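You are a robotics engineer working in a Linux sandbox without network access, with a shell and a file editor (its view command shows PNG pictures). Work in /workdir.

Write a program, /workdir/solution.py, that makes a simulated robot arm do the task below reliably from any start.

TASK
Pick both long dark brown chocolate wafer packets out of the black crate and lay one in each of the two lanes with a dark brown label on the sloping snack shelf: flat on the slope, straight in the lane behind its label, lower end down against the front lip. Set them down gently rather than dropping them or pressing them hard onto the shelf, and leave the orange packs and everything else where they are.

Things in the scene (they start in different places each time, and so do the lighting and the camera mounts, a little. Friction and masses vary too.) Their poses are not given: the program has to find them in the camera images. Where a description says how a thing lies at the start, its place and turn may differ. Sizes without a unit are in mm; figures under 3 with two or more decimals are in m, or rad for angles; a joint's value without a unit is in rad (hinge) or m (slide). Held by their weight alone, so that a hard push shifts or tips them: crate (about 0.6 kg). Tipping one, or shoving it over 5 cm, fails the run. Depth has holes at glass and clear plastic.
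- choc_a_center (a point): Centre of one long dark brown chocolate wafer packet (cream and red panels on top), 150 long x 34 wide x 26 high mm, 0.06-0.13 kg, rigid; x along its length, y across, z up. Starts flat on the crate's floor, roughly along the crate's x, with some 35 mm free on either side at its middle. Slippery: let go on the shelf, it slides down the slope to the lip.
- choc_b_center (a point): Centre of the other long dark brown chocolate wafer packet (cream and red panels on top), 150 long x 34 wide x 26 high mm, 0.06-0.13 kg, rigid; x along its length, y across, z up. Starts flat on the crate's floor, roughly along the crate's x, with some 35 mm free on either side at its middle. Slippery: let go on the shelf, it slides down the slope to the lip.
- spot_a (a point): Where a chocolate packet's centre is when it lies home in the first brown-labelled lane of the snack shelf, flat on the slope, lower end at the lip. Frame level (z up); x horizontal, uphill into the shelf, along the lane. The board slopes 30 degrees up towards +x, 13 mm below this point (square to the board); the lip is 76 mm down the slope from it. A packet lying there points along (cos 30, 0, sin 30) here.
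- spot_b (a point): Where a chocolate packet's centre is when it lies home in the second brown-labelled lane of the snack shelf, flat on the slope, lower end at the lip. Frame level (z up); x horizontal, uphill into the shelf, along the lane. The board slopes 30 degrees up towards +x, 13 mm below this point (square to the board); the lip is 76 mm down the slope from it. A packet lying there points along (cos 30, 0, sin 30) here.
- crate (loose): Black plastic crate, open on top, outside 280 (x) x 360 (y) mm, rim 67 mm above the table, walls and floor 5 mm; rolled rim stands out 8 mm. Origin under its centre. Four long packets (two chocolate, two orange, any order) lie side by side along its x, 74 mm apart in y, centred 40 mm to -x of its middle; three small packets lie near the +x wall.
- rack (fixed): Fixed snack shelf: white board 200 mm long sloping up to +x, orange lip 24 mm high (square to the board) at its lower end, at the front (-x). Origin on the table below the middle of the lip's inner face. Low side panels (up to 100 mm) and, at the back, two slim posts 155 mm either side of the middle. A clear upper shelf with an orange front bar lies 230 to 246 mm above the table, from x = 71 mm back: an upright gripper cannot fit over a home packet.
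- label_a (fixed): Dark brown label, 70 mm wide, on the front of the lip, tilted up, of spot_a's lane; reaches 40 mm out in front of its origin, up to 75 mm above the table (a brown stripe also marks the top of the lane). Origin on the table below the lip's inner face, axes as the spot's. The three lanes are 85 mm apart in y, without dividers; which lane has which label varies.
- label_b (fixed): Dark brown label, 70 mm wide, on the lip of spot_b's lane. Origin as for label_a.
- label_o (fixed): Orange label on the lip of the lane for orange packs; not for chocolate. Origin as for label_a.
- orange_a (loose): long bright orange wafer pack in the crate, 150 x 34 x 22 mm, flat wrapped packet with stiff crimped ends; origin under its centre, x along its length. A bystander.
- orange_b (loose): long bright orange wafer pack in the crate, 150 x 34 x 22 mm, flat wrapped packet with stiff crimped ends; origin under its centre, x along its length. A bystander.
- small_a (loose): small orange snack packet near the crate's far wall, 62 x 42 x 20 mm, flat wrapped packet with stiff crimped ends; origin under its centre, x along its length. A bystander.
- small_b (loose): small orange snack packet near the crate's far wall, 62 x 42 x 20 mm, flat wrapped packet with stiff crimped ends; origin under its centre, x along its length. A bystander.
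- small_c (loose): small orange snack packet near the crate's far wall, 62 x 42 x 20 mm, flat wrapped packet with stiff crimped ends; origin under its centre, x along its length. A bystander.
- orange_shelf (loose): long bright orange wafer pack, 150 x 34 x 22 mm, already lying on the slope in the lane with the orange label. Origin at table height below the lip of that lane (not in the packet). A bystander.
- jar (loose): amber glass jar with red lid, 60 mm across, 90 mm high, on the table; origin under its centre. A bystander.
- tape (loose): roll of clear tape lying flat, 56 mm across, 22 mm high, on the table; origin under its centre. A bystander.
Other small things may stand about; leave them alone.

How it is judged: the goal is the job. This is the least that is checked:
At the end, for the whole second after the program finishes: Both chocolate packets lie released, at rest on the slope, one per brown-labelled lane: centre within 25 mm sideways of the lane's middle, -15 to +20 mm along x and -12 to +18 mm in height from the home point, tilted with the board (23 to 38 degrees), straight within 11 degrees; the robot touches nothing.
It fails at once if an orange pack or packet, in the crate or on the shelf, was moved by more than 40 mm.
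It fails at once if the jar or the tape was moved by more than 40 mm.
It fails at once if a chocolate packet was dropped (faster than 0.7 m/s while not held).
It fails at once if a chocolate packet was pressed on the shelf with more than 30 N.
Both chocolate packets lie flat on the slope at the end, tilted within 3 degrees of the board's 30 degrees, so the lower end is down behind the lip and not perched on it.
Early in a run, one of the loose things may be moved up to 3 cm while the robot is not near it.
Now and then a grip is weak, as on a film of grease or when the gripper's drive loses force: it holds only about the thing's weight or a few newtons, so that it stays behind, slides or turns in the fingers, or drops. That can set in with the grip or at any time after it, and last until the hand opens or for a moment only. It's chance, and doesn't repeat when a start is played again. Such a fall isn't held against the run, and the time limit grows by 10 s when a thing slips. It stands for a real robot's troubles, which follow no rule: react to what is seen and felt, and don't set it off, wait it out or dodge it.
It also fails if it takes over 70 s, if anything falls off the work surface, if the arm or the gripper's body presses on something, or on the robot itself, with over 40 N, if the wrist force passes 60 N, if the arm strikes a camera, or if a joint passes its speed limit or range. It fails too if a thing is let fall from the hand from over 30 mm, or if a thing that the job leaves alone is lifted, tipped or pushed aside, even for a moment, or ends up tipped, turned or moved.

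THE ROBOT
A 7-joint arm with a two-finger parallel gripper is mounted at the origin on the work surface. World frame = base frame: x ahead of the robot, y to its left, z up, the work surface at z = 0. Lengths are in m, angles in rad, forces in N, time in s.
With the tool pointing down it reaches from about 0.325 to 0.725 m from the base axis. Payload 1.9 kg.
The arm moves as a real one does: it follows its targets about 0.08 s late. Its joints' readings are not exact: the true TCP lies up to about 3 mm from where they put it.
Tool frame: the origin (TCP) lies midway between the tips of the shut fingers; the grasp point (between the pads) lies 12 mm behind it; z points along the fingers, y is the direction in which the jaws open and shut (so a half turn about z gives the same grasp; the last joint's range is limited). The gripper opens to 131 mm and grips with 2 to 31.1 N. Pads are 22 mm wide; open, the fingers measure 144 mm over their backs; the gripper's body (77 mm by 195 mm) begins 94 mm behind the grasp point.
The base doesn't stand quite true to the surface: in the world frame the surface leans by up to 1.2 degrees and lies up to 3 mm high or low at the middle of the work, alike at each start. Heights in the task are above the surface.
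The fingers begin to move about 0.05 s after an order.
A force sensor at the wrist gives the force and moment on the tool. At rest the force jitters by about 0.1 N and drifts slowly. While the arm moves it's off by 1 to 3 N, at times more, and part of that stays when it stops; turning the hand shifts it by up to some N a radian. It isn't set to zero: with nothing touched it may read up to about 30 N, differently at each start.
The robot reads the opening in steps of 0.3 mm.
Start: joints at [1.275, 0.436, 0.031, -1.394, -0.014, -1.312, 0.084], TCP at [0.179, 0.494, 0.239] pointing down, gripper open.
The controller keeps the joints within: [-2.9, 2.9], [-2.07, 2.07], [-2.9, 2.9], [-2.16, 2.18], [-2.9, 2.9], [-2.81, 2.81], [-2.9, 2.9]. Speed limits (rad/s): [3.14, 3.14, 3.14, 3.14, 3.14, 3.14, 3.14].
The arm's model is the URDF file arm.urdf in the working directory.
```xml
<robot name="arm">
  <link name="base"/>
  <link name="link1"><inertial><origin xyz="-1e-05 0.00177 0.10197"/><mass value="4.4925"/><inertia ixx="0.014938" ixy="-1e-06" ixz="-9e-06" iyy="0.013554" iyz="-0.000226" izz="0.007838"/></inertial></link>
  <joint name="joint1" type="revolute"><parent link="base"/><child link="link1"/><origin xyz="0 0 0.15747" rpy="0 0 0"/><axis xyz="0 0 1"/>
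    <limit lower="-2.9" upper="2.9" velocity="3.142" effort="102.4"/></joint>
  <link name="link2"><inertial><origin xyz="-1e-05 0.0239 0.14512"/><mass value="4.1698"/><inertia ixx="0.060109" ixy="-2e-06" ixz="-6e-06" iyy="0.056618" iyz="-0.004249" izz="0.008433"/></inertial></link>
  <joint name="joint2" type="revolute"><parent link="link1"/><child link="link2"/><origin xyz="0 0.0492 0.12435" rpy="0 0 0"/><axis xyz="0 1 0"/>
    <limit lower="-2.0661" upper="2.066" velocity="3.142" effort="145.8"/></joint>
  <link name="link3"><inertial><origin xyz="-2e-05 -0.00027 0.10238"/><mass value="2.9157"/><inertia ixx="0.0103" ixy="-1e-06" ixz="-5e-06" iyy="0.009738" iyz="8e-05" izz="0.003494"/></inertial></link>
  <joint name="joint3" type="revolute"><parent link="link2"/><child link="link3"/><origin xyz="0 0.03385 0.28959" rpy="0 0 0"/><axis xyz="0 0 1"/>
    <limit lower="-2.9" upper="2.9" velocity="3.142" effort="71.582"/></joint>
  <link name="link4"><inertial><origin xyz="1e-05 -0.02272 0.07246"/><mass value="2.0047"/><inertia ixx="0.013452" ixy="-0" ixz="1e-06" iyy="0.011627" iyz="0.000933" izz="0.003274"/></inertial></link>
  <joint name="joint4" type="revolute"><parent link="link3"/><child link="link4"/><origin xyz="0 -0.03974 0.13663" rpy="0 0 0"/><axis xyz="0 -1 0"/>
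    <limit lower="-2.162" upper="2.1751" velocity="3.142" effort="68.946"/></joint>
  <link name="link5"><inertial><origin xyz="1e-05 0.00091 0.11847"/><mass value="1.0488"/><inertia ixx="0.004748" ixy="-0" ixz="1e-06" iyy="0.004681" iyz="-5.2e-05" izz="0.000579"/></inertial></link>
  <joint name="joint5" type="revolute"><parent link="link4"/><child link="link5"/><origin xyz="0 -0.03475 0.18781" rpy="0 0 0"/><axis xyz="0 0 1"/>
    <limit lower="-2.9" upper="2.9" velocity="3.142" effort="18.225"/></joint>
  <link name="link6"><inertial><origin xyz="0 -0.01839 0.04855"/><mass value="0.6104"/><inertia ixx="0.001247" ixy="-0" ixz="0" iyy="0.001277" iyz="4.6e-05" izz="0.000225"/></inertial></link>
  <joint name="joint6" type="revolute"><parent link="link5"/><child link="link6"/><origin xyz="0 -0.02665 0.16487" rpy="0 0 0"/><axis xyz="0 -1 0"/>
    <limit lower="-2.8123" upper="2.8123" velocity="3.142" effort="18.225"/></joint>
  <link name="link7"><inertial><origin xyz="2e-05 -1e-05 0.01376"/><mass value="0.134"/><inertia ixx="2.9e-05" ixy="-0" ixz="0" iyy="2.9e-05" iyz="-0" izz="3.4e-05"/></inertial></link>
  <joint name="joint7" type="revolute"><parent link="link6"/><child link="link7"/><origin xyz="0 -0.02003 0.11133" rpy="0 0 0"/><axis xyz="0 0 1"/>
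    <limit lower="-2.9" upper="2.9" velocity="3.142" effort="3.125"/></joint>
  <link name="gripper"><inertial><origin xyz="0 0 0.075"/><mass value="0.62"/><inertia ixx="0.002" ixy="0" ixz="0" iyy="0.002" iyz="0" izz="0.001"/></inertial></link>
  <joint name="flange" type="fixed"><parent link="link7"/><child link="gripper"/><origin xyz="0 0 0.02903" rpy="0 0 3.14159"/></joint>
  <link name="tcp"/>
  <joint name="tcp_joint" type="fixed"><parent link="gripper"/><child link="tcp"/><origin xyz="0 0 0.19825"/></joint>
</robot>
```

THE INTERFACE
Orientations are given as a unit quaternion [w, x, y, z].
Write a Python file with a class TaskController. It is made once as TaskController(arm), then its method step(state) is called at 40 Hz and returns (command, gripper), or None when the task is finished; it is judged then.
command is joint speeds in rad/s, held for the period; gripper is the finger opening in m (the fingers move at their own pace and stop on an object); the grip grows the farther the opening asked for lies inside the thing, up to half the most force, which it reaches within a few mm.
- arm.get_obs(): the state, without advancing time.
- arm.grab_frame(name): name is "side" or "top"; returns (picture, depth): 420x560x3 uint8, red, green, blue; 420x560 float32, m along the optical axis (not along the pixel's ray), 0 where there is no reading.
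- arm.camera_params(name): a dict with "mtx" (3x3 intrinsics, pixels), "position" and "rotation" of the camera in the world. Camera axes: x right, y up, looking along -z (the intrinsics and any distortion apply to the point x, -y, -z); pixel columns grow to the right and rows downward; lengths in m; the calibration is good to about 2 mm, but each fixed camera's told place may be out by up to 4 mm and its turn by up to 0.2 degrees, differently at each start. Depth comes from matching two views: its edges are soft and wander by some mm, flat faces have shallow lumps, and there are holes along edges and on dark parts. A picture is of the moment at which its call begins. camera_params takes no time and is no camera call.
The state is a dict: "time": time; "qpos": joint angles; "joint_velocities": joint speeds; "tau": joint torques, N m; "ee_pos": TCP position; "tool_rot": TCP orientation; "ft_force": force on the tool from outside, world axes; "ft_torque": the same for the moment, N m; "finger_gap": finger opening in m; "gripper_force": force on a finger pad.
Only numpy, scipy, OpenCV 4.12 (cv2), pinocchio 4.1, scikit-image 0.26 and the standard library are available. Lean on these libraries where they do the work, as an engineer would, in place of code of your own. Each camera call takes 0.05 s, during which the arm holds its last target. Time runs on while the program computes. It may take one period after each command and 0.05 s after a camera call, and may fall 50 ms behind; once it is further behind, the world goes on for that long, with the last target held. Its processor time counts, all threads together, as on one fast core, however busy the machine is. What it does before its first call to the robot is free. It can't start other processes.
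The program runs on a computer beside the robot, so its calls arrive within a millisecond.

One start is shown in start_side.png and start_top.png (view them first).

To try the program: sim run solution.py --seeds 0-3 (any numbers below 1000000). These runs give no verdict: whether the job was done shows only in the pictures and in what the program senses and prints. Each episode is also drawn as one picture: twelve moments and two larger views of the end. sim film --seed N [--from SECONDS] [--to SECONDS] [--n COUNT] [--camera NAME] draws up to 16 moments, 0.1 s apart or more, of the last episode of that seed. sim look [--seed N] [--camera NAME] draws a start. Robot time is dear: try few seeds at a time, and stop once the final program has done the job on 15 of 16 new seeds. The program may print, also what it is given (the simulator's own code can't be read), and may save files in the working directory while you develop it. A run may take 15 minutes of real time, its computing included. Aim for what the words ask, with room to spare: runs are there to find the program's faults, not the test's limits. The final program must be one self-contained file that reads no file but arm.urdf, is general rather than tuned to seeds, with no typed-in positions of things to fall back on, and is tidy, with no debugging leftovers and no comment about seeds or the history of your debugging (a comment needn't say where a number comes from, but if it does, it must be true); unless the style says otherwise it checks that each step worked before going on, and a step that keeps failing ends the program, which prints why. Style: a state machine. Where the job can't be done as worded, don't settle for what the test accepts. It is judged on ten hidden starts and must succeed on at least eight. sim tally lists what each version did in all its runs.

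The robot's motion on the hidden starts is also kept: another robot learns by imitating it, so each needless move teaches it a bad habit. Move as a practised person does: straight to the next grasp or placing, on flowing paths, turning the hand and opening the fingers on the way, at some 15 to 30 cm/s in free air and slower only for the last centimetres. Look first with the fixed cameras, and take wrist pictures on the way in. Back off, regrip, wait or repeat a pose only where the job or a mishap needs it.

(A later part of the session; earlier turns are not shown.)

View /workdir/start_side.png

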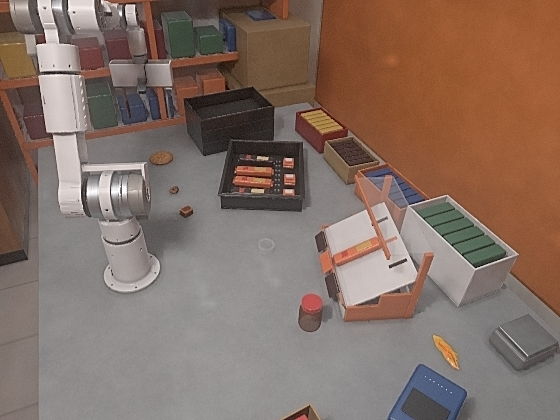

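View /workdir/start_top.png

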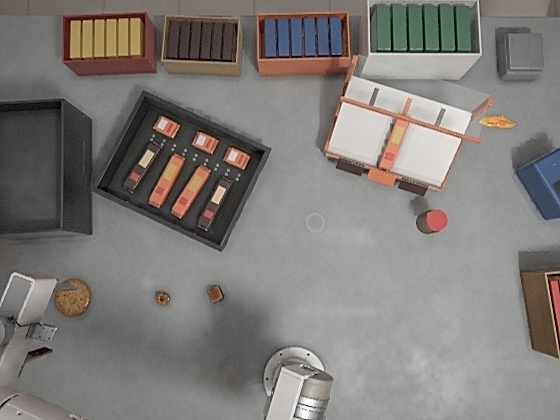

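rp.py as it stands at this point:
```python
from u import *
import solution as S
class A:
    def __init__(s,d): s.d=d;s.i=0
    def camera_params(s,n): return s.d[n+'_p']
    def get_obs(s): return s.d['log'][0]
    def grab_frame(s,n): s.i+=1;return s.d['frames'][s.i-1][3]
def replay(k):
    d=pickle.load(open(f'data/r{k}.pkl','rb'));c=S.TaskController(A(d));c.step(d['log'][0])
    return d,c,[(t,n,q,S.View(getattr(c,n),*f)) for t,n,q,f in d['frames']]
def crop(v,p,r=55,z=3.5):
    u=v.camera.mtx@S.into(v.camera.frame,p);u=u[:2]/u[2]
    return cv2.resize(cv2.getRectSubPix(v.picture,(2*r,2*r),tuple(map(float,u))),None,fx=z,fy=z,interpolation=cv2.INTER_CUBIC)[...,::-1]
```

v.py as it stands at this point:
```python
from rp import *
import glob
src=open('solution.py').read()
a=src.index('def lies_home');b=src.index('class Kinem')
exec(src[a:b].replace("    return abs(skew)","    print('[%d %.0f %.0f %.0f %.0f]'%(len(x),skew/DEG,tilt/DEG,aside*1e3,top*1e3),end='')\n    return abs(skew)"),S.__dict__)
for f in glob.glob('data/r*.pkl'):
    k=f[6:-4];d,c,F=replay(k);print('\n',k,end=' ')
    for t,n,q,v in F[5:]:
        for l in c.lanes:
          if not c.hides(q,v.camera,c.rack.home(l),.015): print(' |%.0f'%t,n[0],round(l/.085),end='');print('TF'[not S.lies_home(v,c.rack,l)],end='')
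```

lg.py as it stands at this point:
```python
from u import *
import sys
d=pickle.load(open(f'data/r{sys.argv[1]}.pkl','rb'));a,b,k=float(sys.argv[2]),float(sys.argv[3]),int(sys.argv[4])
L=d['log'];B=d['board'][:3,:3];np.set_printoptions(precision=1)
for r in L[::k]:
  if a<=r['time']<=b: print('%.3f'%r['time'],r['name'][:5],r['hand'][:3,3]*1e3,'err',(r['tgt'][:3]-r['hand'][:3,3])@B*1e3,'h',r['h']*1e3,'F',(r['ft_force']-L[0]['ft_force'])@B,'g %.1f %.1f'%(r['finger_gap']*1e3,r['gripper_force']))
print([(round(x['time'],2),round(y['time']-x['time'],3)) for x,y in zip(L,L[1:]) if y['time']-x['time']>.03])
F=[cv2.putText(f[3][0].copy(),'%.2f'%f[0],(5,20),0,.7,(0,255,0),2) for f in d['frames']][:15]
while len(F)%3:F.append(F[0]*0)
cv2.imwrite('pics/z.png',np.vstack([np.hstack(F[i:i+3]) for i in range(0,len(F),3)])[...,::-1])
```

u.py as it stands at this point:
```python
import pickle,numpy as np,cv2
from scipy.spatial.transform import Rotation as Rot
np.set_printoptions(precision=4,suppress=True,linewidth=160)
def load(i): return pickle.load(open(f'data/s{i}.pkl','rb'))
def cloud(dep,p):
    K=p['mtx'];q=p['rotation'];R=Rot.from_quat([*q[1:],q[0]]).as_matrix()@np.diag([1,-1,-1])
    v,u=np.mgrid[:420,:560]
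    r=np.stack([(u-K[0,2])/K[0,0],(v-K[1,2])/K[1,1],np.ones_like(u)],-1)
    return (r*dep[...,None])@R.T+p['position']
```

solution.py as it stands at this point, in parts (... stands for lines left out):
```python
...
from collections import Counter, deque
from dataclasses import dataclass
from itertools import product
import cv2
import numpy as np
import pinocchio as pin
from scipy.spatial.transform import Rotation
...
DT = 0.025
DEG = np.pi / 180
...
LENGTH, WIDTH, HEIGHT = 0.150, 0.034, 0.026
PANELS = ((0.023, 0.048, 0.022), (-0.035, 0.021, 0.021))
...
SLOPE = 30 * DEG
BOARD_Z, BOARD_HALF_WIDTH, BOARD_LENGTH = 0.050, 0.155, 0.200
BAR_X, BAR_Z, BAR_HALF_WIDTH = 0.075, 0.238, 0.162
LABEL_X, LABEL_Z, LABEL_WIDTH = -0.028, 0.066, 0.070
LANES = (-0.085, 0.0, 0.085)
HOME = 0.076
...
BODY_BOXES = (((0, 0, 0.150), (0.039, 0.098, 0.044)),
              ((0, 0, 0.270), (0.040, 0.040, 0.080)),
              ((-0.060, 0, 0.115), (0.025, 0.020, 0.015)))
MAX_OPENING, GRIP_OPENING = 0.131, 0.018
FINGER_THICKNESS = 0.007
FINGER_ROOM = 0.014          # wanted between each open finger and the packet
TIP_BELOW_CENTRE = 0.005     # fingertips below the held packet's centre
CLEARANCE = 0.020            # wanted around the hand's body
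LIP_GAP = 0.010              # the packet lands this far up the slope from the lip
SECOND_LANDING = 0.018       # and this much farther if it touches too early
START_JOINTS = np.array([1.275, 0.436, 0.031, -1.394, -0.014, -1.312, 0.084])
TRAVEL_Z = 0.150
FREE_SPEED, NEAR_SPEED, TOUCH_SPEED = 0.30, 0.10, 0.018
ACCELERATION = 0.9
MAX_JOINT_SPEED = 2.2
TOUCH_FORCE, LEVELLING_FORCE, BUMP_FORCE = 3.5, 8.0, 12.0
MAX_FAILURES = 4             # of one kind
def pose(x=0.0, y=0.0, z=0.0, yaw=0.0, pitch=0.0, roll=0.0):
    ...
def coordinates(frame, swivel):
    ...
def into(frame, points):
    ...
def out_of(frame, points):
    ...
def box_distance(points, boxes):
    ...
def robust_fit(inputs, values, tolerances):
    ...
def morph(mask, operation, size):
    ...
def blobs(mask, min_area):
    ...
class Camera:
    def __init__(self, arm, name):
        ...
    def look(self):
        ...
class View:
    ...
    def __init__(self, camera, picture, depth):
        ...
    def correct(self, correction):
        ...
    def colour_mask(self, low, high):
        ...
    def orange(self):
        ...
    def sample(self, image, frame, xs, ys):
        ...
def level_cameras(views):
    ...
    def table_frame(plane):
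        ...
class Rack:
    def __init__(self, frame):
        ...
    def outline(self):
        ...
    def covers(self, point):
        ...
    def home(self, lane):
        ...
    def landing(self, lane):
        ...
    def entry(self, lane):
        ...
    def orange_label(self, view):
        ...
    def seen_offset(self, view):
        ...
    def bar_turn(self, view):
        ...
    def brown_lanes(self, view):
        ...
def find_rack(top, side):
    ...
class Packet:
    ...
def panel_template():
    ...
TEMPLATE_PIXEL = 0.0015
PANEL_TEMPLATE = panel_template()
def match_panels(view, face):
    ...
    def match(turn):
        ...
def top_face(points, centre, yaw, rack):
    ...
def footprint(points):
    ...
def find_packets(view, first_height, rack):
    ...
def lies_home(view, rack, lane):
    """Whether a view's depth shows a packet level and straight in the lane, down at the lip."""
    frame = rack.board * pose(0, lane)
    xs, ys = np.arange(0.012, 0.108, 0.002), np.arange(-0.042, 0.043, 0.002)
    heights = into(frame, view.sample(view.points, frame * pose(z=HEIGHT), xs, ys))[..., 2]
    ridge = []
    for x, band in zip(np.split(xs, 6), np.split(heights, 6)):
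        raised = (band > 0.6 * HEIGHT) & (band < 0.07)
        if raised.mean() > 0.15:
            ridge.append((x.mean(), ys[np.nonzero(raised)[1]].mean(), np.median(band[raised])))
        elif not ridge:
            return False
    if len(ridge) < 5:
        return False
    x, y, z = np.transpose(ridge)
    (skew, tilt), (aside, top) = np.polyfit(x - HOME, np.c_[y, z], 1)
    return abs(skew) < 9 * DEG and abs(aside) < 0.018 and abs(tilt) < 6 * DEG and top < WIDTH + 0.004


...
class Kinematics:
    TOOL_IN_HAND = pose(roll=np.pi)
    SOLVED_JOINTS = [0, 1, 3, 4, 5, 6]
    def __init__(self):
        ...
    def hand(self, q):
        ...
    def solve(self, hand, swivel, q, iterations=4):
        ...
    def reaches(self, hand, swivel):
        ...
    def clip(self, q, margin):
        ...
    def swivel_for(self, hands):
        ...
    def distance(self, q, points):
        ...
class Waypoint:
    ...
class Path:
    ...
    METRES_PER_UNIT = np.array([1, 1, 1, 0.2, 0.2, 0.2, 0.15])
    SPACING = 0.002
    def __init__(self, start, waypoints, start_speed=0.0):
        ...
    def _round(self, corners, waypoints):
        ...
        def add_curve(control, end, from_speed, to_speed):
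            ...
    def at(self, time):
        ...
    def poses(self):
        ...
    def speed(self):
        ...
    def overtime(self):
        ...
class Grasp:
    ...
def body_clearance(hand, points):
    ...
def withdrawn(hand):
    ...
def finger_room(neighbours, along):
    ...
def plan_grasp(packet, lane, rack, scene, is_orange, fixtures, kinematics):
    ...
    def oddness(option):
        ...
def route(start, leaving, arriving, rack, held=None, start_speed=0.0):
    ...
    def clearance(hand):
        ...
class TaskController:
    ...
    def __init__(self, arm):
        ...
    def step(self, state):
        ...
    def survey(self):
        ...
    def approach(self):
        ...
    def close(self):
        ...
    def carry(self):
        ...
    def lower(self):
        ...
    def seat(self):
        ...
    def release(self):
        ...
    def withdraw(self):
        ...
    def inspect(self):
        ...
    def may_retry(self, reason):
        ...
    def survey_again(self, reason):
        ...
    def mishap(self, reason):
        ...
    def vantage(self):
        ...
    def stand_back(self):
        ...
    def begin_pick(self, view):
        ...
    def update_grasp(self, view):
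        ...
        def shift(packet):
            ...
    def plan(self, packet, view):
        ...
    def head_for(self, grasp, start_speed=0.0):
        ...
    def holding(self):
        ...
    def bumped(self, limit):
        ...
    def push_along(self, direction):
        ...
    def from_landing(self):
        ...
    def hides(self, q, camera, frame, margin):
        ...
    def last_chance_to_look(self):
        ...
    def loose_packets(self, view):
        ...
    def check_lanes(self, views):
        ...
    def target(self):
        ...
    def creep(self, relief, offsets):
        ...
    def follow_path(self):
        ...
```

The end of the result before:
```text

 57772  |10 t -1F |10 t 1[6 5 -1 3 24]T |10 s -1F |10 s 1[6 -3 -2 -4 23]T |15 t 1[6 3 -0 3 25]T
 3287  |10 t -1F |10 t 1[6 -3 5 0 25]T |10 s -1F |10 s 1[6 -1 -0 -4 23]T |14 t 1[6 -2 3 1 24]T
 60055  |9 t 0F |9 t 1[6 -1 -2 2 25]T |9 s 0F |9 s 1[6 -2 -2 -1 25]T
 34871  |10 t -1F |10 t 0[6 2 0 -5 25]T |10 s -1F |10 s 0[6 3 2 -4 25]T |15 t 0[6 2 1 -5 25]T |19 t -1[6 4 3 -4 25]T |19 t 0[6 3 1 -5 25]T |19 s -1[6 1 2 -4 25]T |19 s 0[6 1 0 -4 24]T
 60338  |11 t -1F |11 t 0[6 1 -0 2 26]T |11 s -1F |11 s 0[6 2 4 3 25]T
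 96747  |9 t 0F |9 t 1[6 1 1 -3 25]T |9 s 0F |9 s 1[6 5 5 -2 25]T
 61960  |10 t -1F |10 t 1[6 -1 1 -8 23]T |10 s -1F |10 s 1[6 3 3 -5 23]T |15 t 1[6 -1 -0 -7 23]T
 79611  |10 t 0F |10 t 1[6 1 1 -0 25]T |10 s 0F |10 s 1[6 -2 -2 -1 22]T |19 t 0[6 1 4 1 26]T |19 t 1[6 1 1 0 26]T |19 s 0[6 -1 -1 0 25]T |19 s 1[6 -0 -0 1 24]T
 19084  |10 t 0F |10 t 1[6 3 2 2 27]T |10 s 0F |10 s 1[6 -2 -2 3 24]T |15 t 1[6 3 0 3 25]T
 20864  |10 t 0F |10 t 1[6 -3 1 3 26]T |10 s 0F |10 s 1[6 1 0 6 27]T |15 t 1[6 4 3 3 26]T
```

```bash
cd /workdir; python - <<'E'
s=open('solution.py').read()
i=s.index("    (skew, tilt), (aside");j=s.index("\n\n\n",i)
s=s[:i]+'''    skew, aside = np.polyfit(x - HOME, y, 1)
    perched = max(z[:3].mean(), z[3:].mean()) > HEIGHT + 0.011
    return abs(skew) < 9 * DEG and abs(aside) < 0.018 and not perched'''+s[j:]
open('solution.py','w').write(s)
E
cat > fault.txt <<'E'
_B2=TaskController
class TaskController(_B2):
    _t=None;_n=0
    def mode(s): return MODES.get(s._k)
    def plan(s,p,v):
        if s.mode()=='off' and not s.filled and not s.failures:
            p=Packet(pose(*(p.frame.rotation[:,0]*np.sign(p.frame.rotation[0,0])*.022))*p.frame,True)
        return super().plan(p,v)
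    def fault(s,r):
        m=s.mode()
        if isinstance(m,float) and s._t is None and s.state==s.carry and (s.path.clock>m if m>=0 else s.path.overtime>m): s._t=s.time;print('  DROP',s.time,s.hand.translation)
        return (r[0],.039) if s._t is not None and s.time<s._t+.25 else r
E
(cat solution.py wrap.txt fault.txt; echo "MODES={78374:0.0,86982:'off',6034:1.4,57772:-2.1}") > dev.py; sim run dev.py --seeds 0-2;  sim run dev.py --seeds 10
```

```text
seed 0: ran (21.61 s, 0.06 s of it while the program computed)
  peaks (forces smoothed over 0.04 s; joint_speed as a share of its limit): {'wrist_N': 9.89, 'joint_speed': 0.52}
  printed:
      t=0.00 head_for [ 0.517  0.399  0.012 -0.204  0.     0.     0.   ] lane 0.085 open 0.062 [ 0. -0.  0.] True
      DROP 3.0 [0.51704346 0.39923544 0.01147731]
    Retrying: the packet slipped out of the fingers.
      t=5.25 head_for [ 0.51   0.324  0.01  -0.053  0.     0.     0.   ] lane 0.085 open 0.062 [ 0. -0.  0.] True
      t=11.55 head_for [ 0.517  0.399  0.011 -0.206  0.     0.     0.   ] lane 0.0 open 0.062 [ 0. -0.  0.] True
    Done: both chocolate packets lie in their lanes.
    key 78374 approach@0.1 close@2.7 carry@3.0 withdraw@3.5 inspect@5.2 approach@5.4 close@7.4 carry@7.7 lower@10.0 seat@10.8(1,-1) release@11.4(-9,-1) approach@11.6 close@14.6 carry@14.9 lower@17.8 seat@18.6(1,-0) release@19.2(-10,0) withdraw@19.4 inspect@20.1
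seed 1: ran (20.95 s)
  peaks (forces smoothed over 0.04 s; joint_speed as a share of its limit): {'wrist_N': 10.85, 'joint_speed': 0.7}
  printed:
      t=0.00 head_for [ 0.525  0.319  0.01   0.193 -0.     0.     0.   ] lane 0.085 open 0.060 [ 0. -0.  0.] True
      t=1.40 head_for [ 0.541  0.322  0.011  0.192 -0.14  -0.     0.   ] lane 0.085 open 0.062 [-0.015  0.14  -0.4  ] True
      t=6.65 head_for [ 0.533  0.167  0.01   0.165 -0.     0.     0.   ] lane -0.085 open 0.062 [ 0. -0.  0.] True
    Retrying: a packet does not lie home in its lane.
      t=13.00 head_for [ 0.389  0.013  0.006 -0.076  0.     0.     0.   ] lane 0.085 open 0.062 [ 0. -0.  0.] True
    Done: both chocolate packets lie in their lanes.
    key 86982 approach@0.1 close@2.7 carry@3.0 lower@5.2 seat@5.9(2,4) release@6.5(-9,5) approach@6.7 close@9.0 carry@9.3 lower@11.5 seat@12.4(1,-3) release@12.8(-4,-2) approach@13.1 close@15.3 carry@15.6 lower@17.2 seat@18.1(1,-3) release@18.6(-5,-2) withdraw@18.8 inspect@19.6
seed 2: ran (21.1 s)
  peaks (forces smoothed over 0.04 s; joint_speed as a share of its limit): {'wrist_N': 6.19, 'joint_speed': 0.38}
  printed:
      t=0.00 head_for [ 0.494  0.3    0.015 -0.213  0.     0.     0.   ] lane 0.0 open 0.062 [ 0. -0.  0.] True
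      DROP 4.425 [0.53155793 0.09753616 0.15153636]
    Retrying: the packet slipped out of the fingers.
      t=5.83 head_for [ 0.55   0.024  0.006 -0.193  0.     0.     0.   ] lane 0.0 open 0.052 [ 0. -0.  0.] True
      t=11.43 head_for [ 0.484  0.226  0.012 -0.217  0.     0.     0.   ] lane -0.085 open 0.062 [ 0. -0.  0.] True
    Done: both chocolate packets lie in their lanes.
    key 6034 approach@0.1 close@2.8 carry@3.0 withdraw@4.9 inspect@5.8 approach@6.0 close@7.9 carry@8.1 lower@10.0 seat@10.7(1,1) release@11.3(-9,1) approach@11.5 close@14.4 carry@14.7 lower@17.5 seat@18.1(1,3) release@18.7(-10,3) withdraw@18.9 inspect@19.7
seed 0 drawn, picture: /workdir/pics/film_25_0.png
seed 1 drawn, picture: /workdir/pics/film_25_1.png
seed 2 drawn, picture: /workdir/pics/film_25_2.png
3 run
seed 10: ran (21.3 s)
  peaks (forces smoothed over 0.04 s; joint_speed as a share of its limit): {'wrist_N': 8.7, 'joint_speed': 0.62}
  printed:
      t=0.00 head_for [ 0.553  0.285  0.012 -0.283  0.     0.     0.   ] lane 0.085 open 0.062 [ 0. -0.  0.] True
      DROP 5.1 [ 0.52589145 -0.05741529  0.15170742]
    Retrying: the packet slipped out of the fingers.
      t=6.62 head_for [ 0.486 -0.123  0.008 -0.154  0.     0.     0.   ] lane 0.085 open 0.056 [ 0.045 -0.     0.   ] True
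      t=11.85 head_for [ 0.497  0.143  0.013 -0.411  0.     0.     0.   ] lane -0.085 open 0.062 [ 0. -0.  0.] True
    Done: both chocolate packets lie in their lanes.
    key 57772 approach@0.1 close@3.0 carry@3.2 withdraw@5.5 inspect@6.6 approach@6.8 close@8.7 carry@8.9 lower@10.3 seat@11.2(1,0) release@11.7(-7,1) approach@11.9 close@14.6 carry@14.9 lower@17.6 seat@18.4(0,1) release@18.9(-7,2) withdraw@19.1 inspect@19.9
seed 10 drawn, picture: /workdir/pics/film_26_10.png
1 run
```

```bash
cd /workdir; cat > v.py <<'E'
from rp import *
rows=[]
for k in(86982,6034,57772):
    d,c,F=replay(k);T=[f for f in F if f[1]=='top'];print([round(f[0],1) for f in T])
    rows.append(np.hstack([crop(T[i][3],S.out_of(c.rack.frame,np.array([0,.15,.05])),95,2.2) for i in(0,2,3,-1)]))
cv2.imwrite('pics/y.png',np.vstack(rows))
E
python v.py; python lg.py 86982 5.2 6.6 2;  python lg.py 6034 4.4 5.9 3
```

View /workdir/pics/y.png

```text
[0.0, 1.4, 6.7, 9.0, 13.0, 15.3, 19.6]
[0.0, 1.3, 5.8, 6.5, 11.4, 14.4, 19.7]
[0.0, 1.5, 6.6, 7.4, 11.8, 14.6, 19.9]
5.200 lower [599.4 -40.4 135.7] err [  0.4  -1.9 -12.7] h [-0.6  1.9 32.4] F [-1.8 -0.1 -0.6] g 34.3 15.3
5.250 lower [603.6 -41.1 130.7] err [-0.7 -2.1 -9. ] h [ 0.7  2.  26.1] F [-2.3  0.7 -0.8] g 34.3 15.3
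5.300 lower [605.8 -41.8 127.1] err [-0.9 -1.7 -6.7] h [ 0.9  1.7 21.8] F [-2.  -0.5  1.5] g 34.0 15.5
5.350 lower [607.4 -42.1 125. ] err [-1.2 -1.7 -5.9] h [ 1.2  1.7 19.2] F [-2.  -0.7  2. ] g 34.0 15.5
5.400 lower [608.5 -42.1 123.5] err [-1.3 -1.9 -5.8] h [ 1.3  1.9 17.3] F [-2.2 -0.7  2. ] g 34.0 15.6
5.450 lower [609.4 -42.3 122.1] err [-1.5 -1.9 -6. ] h [ 1.5  1.9 15.7] F [-2.1 -0.6  2.1] g 34.0 15.6
5.500 lower [610.3 -42.4 120.7] err [-1.6 -2.  -6.1] h [ 1.6  2.  14. ] F [-2.1 -0.8  2.2] g 34.0 15.5
5.550 lower [611.3 -42.4 119.3] err [-1.7 -2.2 -6.1] h [ 1.7  2.1 12.2] F [-1.6 -0.4  2.1] g 34.0 15.6
5.600 lower [612.3 -42.5 117.8] err [-1.8 -2.3 -6. ] h [ 1.8  2.2 10.5] F [-2.4 -0.   2.1] g 34.0 15.5
5.650 lower [613.2 -42.7 116.3] err [-1.8 -2.3 -5.5] h [1.8 2.2 8.7] F [-2.2 -0.3  1.7] g 34.0 15.5
5.700 lower [614.  -42.8 114.8] err [-1.8 -2.3 -4.7] h [1.8 2.2 7. ] F [-2.3 -0.4  2. ] g 34.0 15.5
5.750 lower [614.6 -42.9 113.7] err [-1.8 -2.3 -4.3] h [1.8 2.3 5.7] F [-2.1  0.2  2.1] g 34.0 15.6
5.800 lower [615.2 -43.1 112.8] err [-1.9 -2.3 -4.2] h [1.8 2.2 4.6] F [-1.9 -0.2  2.2] g 34.0 15.5
5.850 lower [615.7 -43.3 112.1] err [-0.3 -0.   0.5] h [2.  2.1 3.7] F [-4.   0.8 13.1] g 34.0 15.5
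5.900 seat [616.3 -43.8 112.4] err [-1.8  0.4  0.5] h [2.7 1.8 3.7] F [-3.1  0.6 11.9] g 34.0 15.5
5.950 seat [616.2 -43.4 112.9] err [-2.6  0.1  0. ] h [2.8 2.  4.2] F [-2.5 -0.3 -0.4] g 34.0 15.5
6.000 seat [615.7 -42.2 113.6] err [-3.7 -1.  -0.9] h [2.5 3.1 5.1] F [-2.4 -0.2  0.3] g 34.0 15.6
6.050 seat [615.  -41.9 113.1] err [-4.1 -1.2 -0.8] h [1.6 3.3 5. ] F [-1.2 -0.1 -0.3] g 34.0 15.6
6.100 seat [613.2 -42.1 111.5] err [-3.2 -0.7 -0.3] h [-0.6  2.8  4.5] F [-2.  -0.1  0.8] g 34.0 15.5
6.150 seat [612.4 -41.8 111.2] err [-3.6 -0.8 -0.5] h [-1.6  2.9  4.7] F [-1.3 -0.1  1.6] g 34.0 15.5
6.200 seat [611.7 -41.4 110.9] err [-4.2 -1.1 -0.6] h [-2.4  3.2  4.8] F [-1.1  0.2  2.3] g 34.0 15.5
6.250 seat [610.6 -41.1 110.2] err [-4.2 -1.2 -0.6] h [-3.7  3.3  4.8] F [-1.   0.3  2.4] g 34.0 15.5
6.300 seat [609.4 -40.9 109.5] err [-4.1 -1.2 -0.6] h [-5.1  3.3  4.8] F [-1.2  0.   1.9] g 34.0 15.5
6.350 seat [608.3 -40.6 108.9] err [-3.6 -1.2 -0.6] h [-6.4  3.3  4.8] F [-1.3 -0.1  2.1] g 34.0 15.5
6.400 seat [607.2 -40.5 108.3] err [-3.1 -1.2 -0.7] h [-7.6  3.3  4.9] F [-1.1  0.3  2.5] g 34.0 15.5
6.450 seat [606.5 -40.4 107.9] err [-2.5 -1.1 -0.6] h [-8.5  3.2  4.8] F [-0.9  0.1  2.1] g 34.0 15.5
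6.500 relea [605.8 -40.4 107.4] err [-1.7 -1.  -0.6] h [-9.3  3.1  4.8] F [-0.7 -0.1  2. ] g 34.0 15.5
6.550 relea [605.2 -40.4 106.9] err [-1.  -0.8 -0.4] h [-10.    3.    4.6] F [-1.3  0.4  0.5] g 35.3 0.0
6.600 relea [604.7 -40.3 106.1] err [-0.1 -0.8 -0. ] h [-10.9   3.    4.3] F [-1.6  0.2 -0.1] g 42.6 0.0
[(0.0, 0.125), (1.4, 0.075), (6.65, 0.075), (9.0, 0.125), (13.0, 0.075), (15.32, 0.125)]
4.425 carry [531.6  97.5 151.5] err [  6.6 -27.9  -7.7] h [-110.5  321.4  124. ] F [-1.7 -0.4 -0.3] g 34.0 15.5
4.500 carry [535.6  75.8 151.5] err [  6.5 -27.9  -7.8] h [-104.   300.6  120.2] F [-1.2  0.6  2.2] g 35.3 0.0
4.575 carry [540.   54.  151.7] err [  6.  -27.9  -8. ] h [-97.1 279.8 116.5] F [-0.2  0.3  0.3] g 38.3 0.0
4.650 carry [543.9  32.2 151.5] err [  6.  -27.9  -8. ] h [-90.8 259.  112.6] F [ 0.1 -0.8  0.9] g 38.9 0.0
4.725 carry [548.   10.2 151.5] err [  5.8 -27.6  -8. ] h [-84.3 238.  108.7] F [ 0.5 -0.3  0.3] g 38.9 0.0
4.800 carry [551.9 -11.5 151.3] err [  5.8 -27.7  -8.1] h [-78.  217.3 104.9] F [-0.3  0.5 -0.4] g 30.4 0.0
4.875 withd [555.9 -33.3 151.2] err [  5.8 -27.6  -8.1] h [-71.6 196.4 101. ] F [ 0.5 -0.4  0.1] g 20.8 0.0
4.950 withd [559.8 -55.  151.4] err [  4.8 -24.8  -7.8] h [-65.1 175.7  97.5] F [-0.8 -0.4 -0.5] g 24.4 0.0
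5.025 withd [563.2 -75.9 151.8] err [  3.1 -20.7  -5. ] h [-59.1 155.7  94.4] F [-0.5 -1.1 -0.5] g 37.9 0.0
5.100 withd [563.2 -92.3 151.4] err [  4.6 -20.3   0. ] h [-56.9 139.5  92.7] F [-0.9 -0.9 -1.8] g 53.5 0.0
5.175 withd [ 562.9 -108.   155.3] err [  4.6 -23.    4. ] h [-52.9 124.   94.9] F [-1.1 -0.7 -0.9] g 60.1 0.0
5.250 withd [ 561.2 -124.6  162.4] err [  4.4 -26.4   5.2] h [-48.3 107.3 100.4] F [ 0.   0.9 -0.3] g 61.7 0.0
5.325 withd [ 559.1 -144.6  170.9] err [  3.3 -26.3   5.2] h [-42.8  87.2 107.2] F [-0.1  0.3 -0.6] g 62.0 0.0
5.400 withd [ 556.1 -164.7  178.9] err [  3.2 -25.8   5.1] h [-38.4  66.9 113.9] F [-0.9  1.   0.5] g 62.0 0.0
5.475 withd [ 553.2 -184.3  186.7] err [  2.4 -22.2   4. ] h [-34.   47.1 120.4] F [-0.3 -0.7 -0.1] g 62.0 0.0
5.550 withd [ 550.4 -202.9  193.5] err [  1.2 -15.1   2.3] h [-30.1  28.3 126.1] F [-0.6 -0.9  0.9] g 62.0 0.0
5.625 withd [ 548.3 -215.8  198.3] err [ 0.2 -9.   0.5] h [-27.5  15.2 130.2] F [-0.1 -0.7  0.6] g 62.0 0.0
5.700 withd [ 546.9 -224.2  201.4] err [-0.8 -3.1 -1.2] h [-25.9   6.7 132.8] F [ 0.3 -0.8  0.2] g 62.0 0.0
5.775 withd [ 546.2 -227.8  202.6] err [-1.3  0.4 -2.3] h [-25.3   3.  133.9] F [ 0.1 -1.1  0.6] g 62.0 0.0
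[(0.0, 0.125), (1.32, 0.075), (5.83, 0.125), (6.45, 0.075), (11.43, 0.075), (14.43, 0.125)]
```

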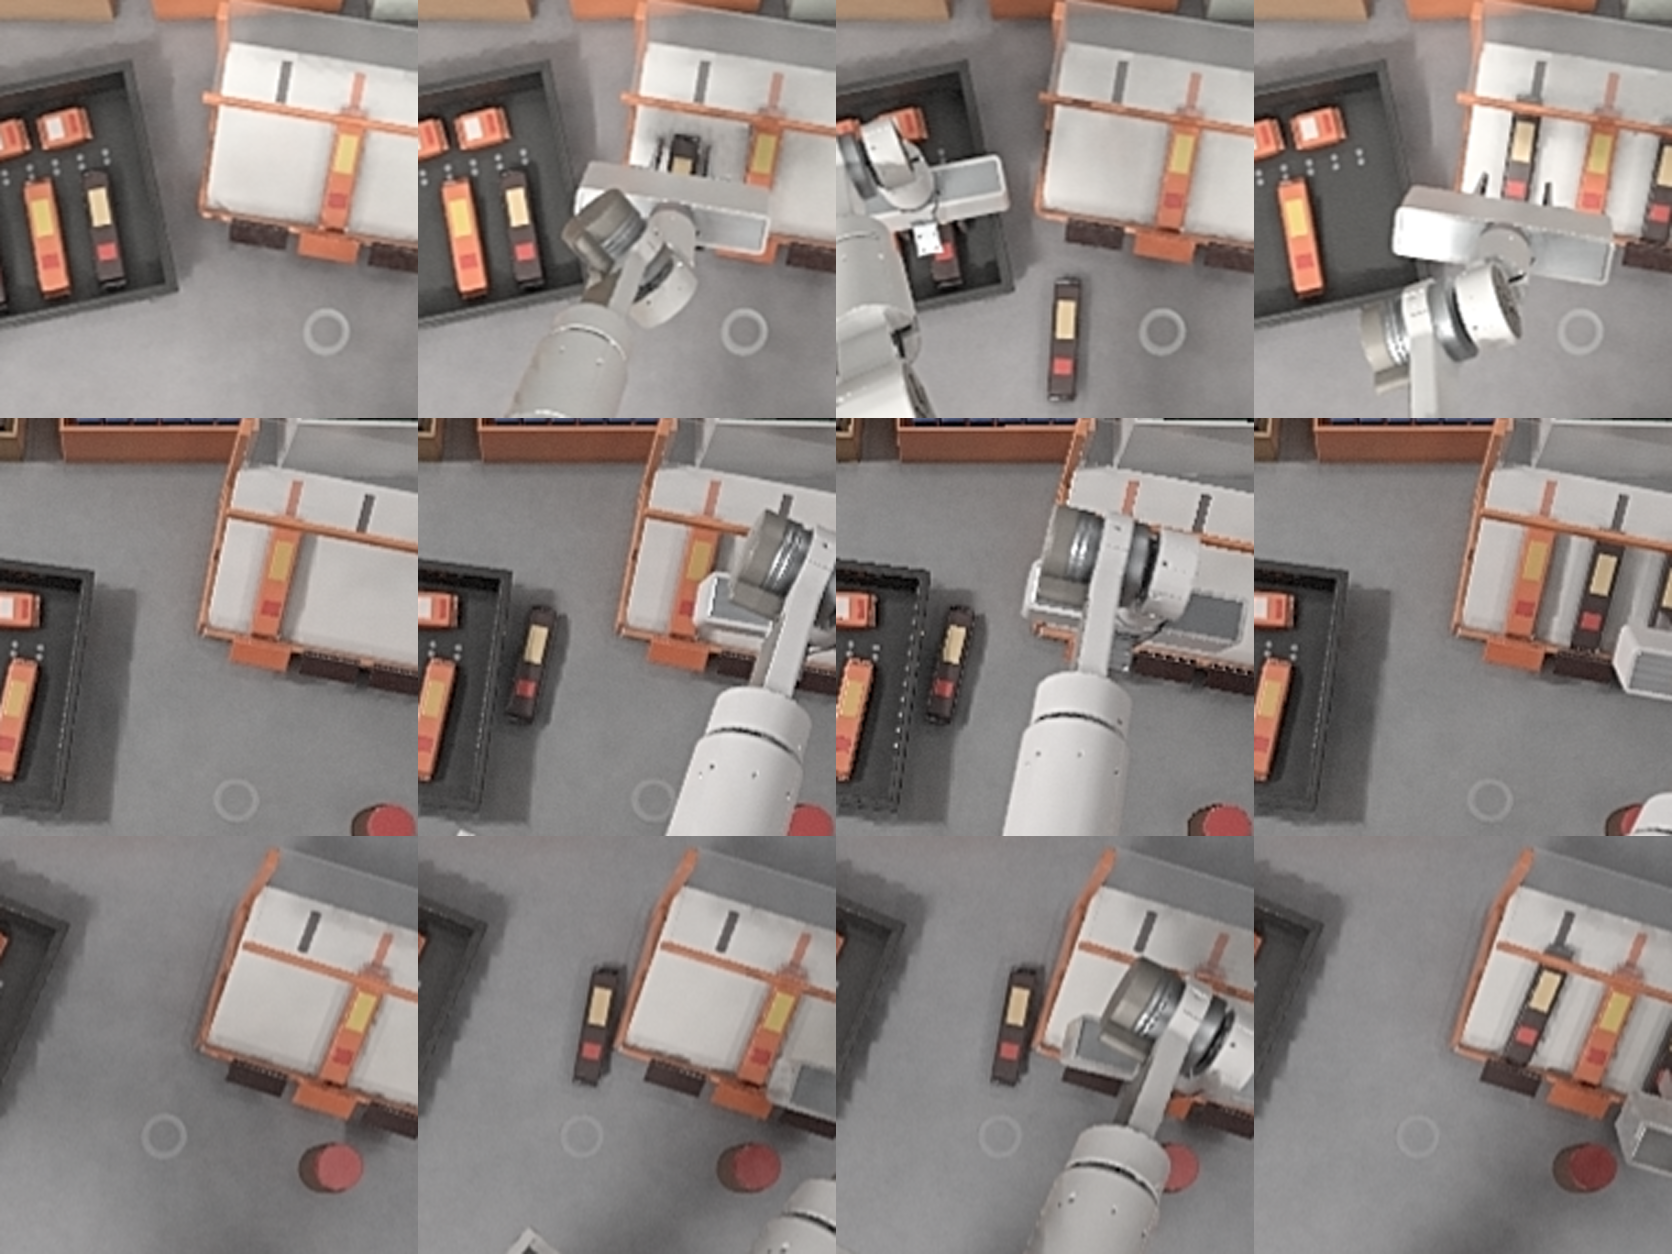

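```bash
cd /workdir; cat > v.py <<'E'
from u import *
import glob
np.set_printoptions(precision=2,linewidth=250)
for f in glob.glob('data/r*.pkl'):
    d=pickle.load(open(f,'rb'));L=d['log'];B=d['board'][:3,:3]
    for i in range(1,len(L)):
      if L[i]['name']=='lower' and L[i-1]['name']=='carry':
        j=i
        while L[j]['name']=='lower':j+=1
        T=np.array([r['ft_torque']@B for r in L[i-4:j]]);F=np.array([r['ft_force']@B for r in L[i-4:j]]);T-=T[:4].mean(0);F-=F[:4].mean(0)
        print(f[5:-4],'Ty rng',np.array([T[4:-2,1].min(),T[4:-2,1].max()]),'Fx',np.array([F[4:-2,0].min(),F[4:-2,0].max()]),'Fn',np.array([F[4:-2,2].min(),F[4:-2,2].max()]),'end',T[-3:,1],F[-1])
        if '86982' in f and i<300: print(T[:,1],F[:,0],F[:,2],sep='\n')
E
python v.py
```

```text
r57772 Ty rng [-0.07  0.01] Fx [-0.06  1.87] Fn [-2.28  0.02] end [-0.01 -0.03  0.22] [-0.57  1.57  3.68]
r57772 Ty rng [-0.06  0.08] Fx [-1.06  0.47] Fn [-0.2   2.17] end [0.08 0.24 0.26] [-0.5   1.31  7.16]
r86982 Ty rng [-0.04  0.21] Fx [-0.36  0.58] Fn [-1.07  2.45] end [0.18 0.15 0.17] [-1.98  0.93 13.12]
[ 0.01 -0.01  0.   -0.   -0.01 -0.03 -0.04  0.05  0.09  0.14  0.18  0.18  0.18  0.18  0.19  0.21  0.19  0.2   0.2   0.19  0.18  0.17  0.2   0.19  0.16  0.17  0.16  0.17  0.18  0.18  0.15  0.17]
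[-0.63 -0.01  0.41  0.24  0.16  0.26  0.58 -0.21  0.39  0.05 -0.13  0.08 -0.3  -0.12 -0.19 -0.05 -0.16 -0.09  0.35  0.45  0.35 -0.32 -0.36 -0.11  0.   -0.24 -0.16 -0.04 -0.04  0.2   0.08 -1.98]
[ 0.01 -0.07  0.06 -0.01 -0.33 -0.61 -1.07 -0.8   0.14  1.55  2.31  2.06  1.74  2.04  1.92  2.13  2.26  2.26  2.31  2.11  2.01  2.11  2.45  1.78  2.01  1.99  2.04  2.09  2.3   2.19  2.31 13.12]
r86982 Ty rng [-0.03  0.04] Fx [-0.53  0.57] Fn [-0.45  1.31] end [ 0.01  0.01 -0.03] [-0.01  2.94 18.73]
r86982 Ty rng [-0.07  0.04] Fx [-0.27  0.58] Fn [-0.98  0.73] end [0.03 0.01 0.38] [-1.85  1.4  17.68]
r3287 Ty rng [-0.05  0.13] Fx [-1.2   0.27] Fn [0.32 1.78] end [0.01 0.03 0.33] [-1.31  0.57  4.27]
r3287 Ty rng [-0.06  0.11] Fx [-0.69  1.09] Fn [-1.25  0.84] end [ 0.02 -0.04 -0.05] [-0.43  0.94  3.54]
r60055 Ty rng [-0.08  0.12] Fx [-1.05  1.38] Fn [-0.83  1.56] end [0.   0.02 0.49] [-1.59  0.9   9.33]
r60055 Ty rng [-0.03  0.07] Fx [-0.75  0.96] Fn [-1.14  0.94] end [0.01 0.23 0.19] [-0.48  1.63  9.96]
r34871 Ty rng [-0.04  0.09] Fx [-0.24  1.27] Fn [-1.13  0.8 ] end [0.   0.15 0.08] [0.94 1.23 7.32]
r34871 Ty rng [-0.04  0.07] Fx [-0.85  0.6 ] Fn [-0.96  1.26] end [ 0.    0.01 -0.12] [0.49 1.53 7.83]
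r60338 Ty rng [-0.06  0.11] Fx [-1.01  0.6 ] Fn [-0.88  1.1 ] end [0.01 0.01 0.33] [-0.8   1.35  6.77]
r60338 Ty rng [-0.05  0.12] Fx [-1.66 -0.2 ] Fn [-1.    0.93] end [0.03 0.03 0.25] [-1.32  1.86  7.92]
r96747 Ty rng [-0.05  0.01] Fx [0.12 1.4 ] Fn [-1.25  0.45] end [ 0.01 -0.01 -0.2 ] [1.43 0.44 7.73]
r96747 Ty rng [-0.05  0.01] Fx [-0.36  0.79] Fn [-0.49  0.75] end [ 0.   -0.02  0.06] [-0.38  1.78  8.19]
r61960 Ty rng [-0.04  0.01] Fx [-0.9   0.21] Fn [-1.17  0.06] end [-0.    0.   -0.15] [0.16 0.9  6.34]
r61960 Ty rng [-0.06  0.03] Fx [-0.49  1.19] Fn [-1.16  0.46] end [-0.01 -0.01 -0.2 ] [ 0.79  0.67 10.38]
r6034 Ty rng [-0.    0.04] Fx [-0.14  1.  ] Fn [-1.12  0.48] end [ 0.04  0.04 -0.04] [ 0.39  2.94 13.49]
r6034 Ty rng [-0.01  0.03] Fx [-0.41  0.99] Fn [-0.93  3.08] end [0.02 0.12 0.19] [0.13 0.4  4.68]
r79611 Ty rng [-0.07  0.12] Fx [-1.47  0.19] Fn [-1.28  0.85] end [0.03 0.02 0.05] [-0.83  1.67 14.39]
r79611 Ty rng [-0.05  0.12] Fx [-0.75  0.61] Fn [-0.71  1.05] end [0.05 0.11 0.18] [-0.97  1.08  9.05]
r19084 Ty rng [-0.06  0.1 ] Fx [-0.85  0.74] Fn [-0.42  0.67] end [-0.    0.04  0.25] [-0.63  1.93  4.18]
r19084 Ty rng [-0.06  0.06] Fx [-1.08  0.58] Fn [-0.5  1.5] end [-0.01  0.02 -0.07] [-0.18  0.1   9.54]
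r78374 Ty rng [-0.02  0.03] Fx [-0.11  1.33] Fn [-1.18  0.47] end [-0.    0.01 -0.01] [ 0.73  1.61 18.  ]
r78374 Ty rng [-0.05  0.02] Fx [0.08 1.59] Fn [-1.46  1.06] end [0.02 0.17 0.26] [0.17 1.04 9.27]
r20864 Ty rng [-0.06  0.12] Fx [-1.33  0.6 ] Fn [-0.42  3.1 ] end [0.1  0.24 0.35] [-1.09  1.25  9.39]
r20864 Ty rng [-0.06  0.22] Fx [-0.86  0.83] Fn [-0.58  1.83] end [0.22 0.19 0.28] [-0.62  1.14  9.47]
```

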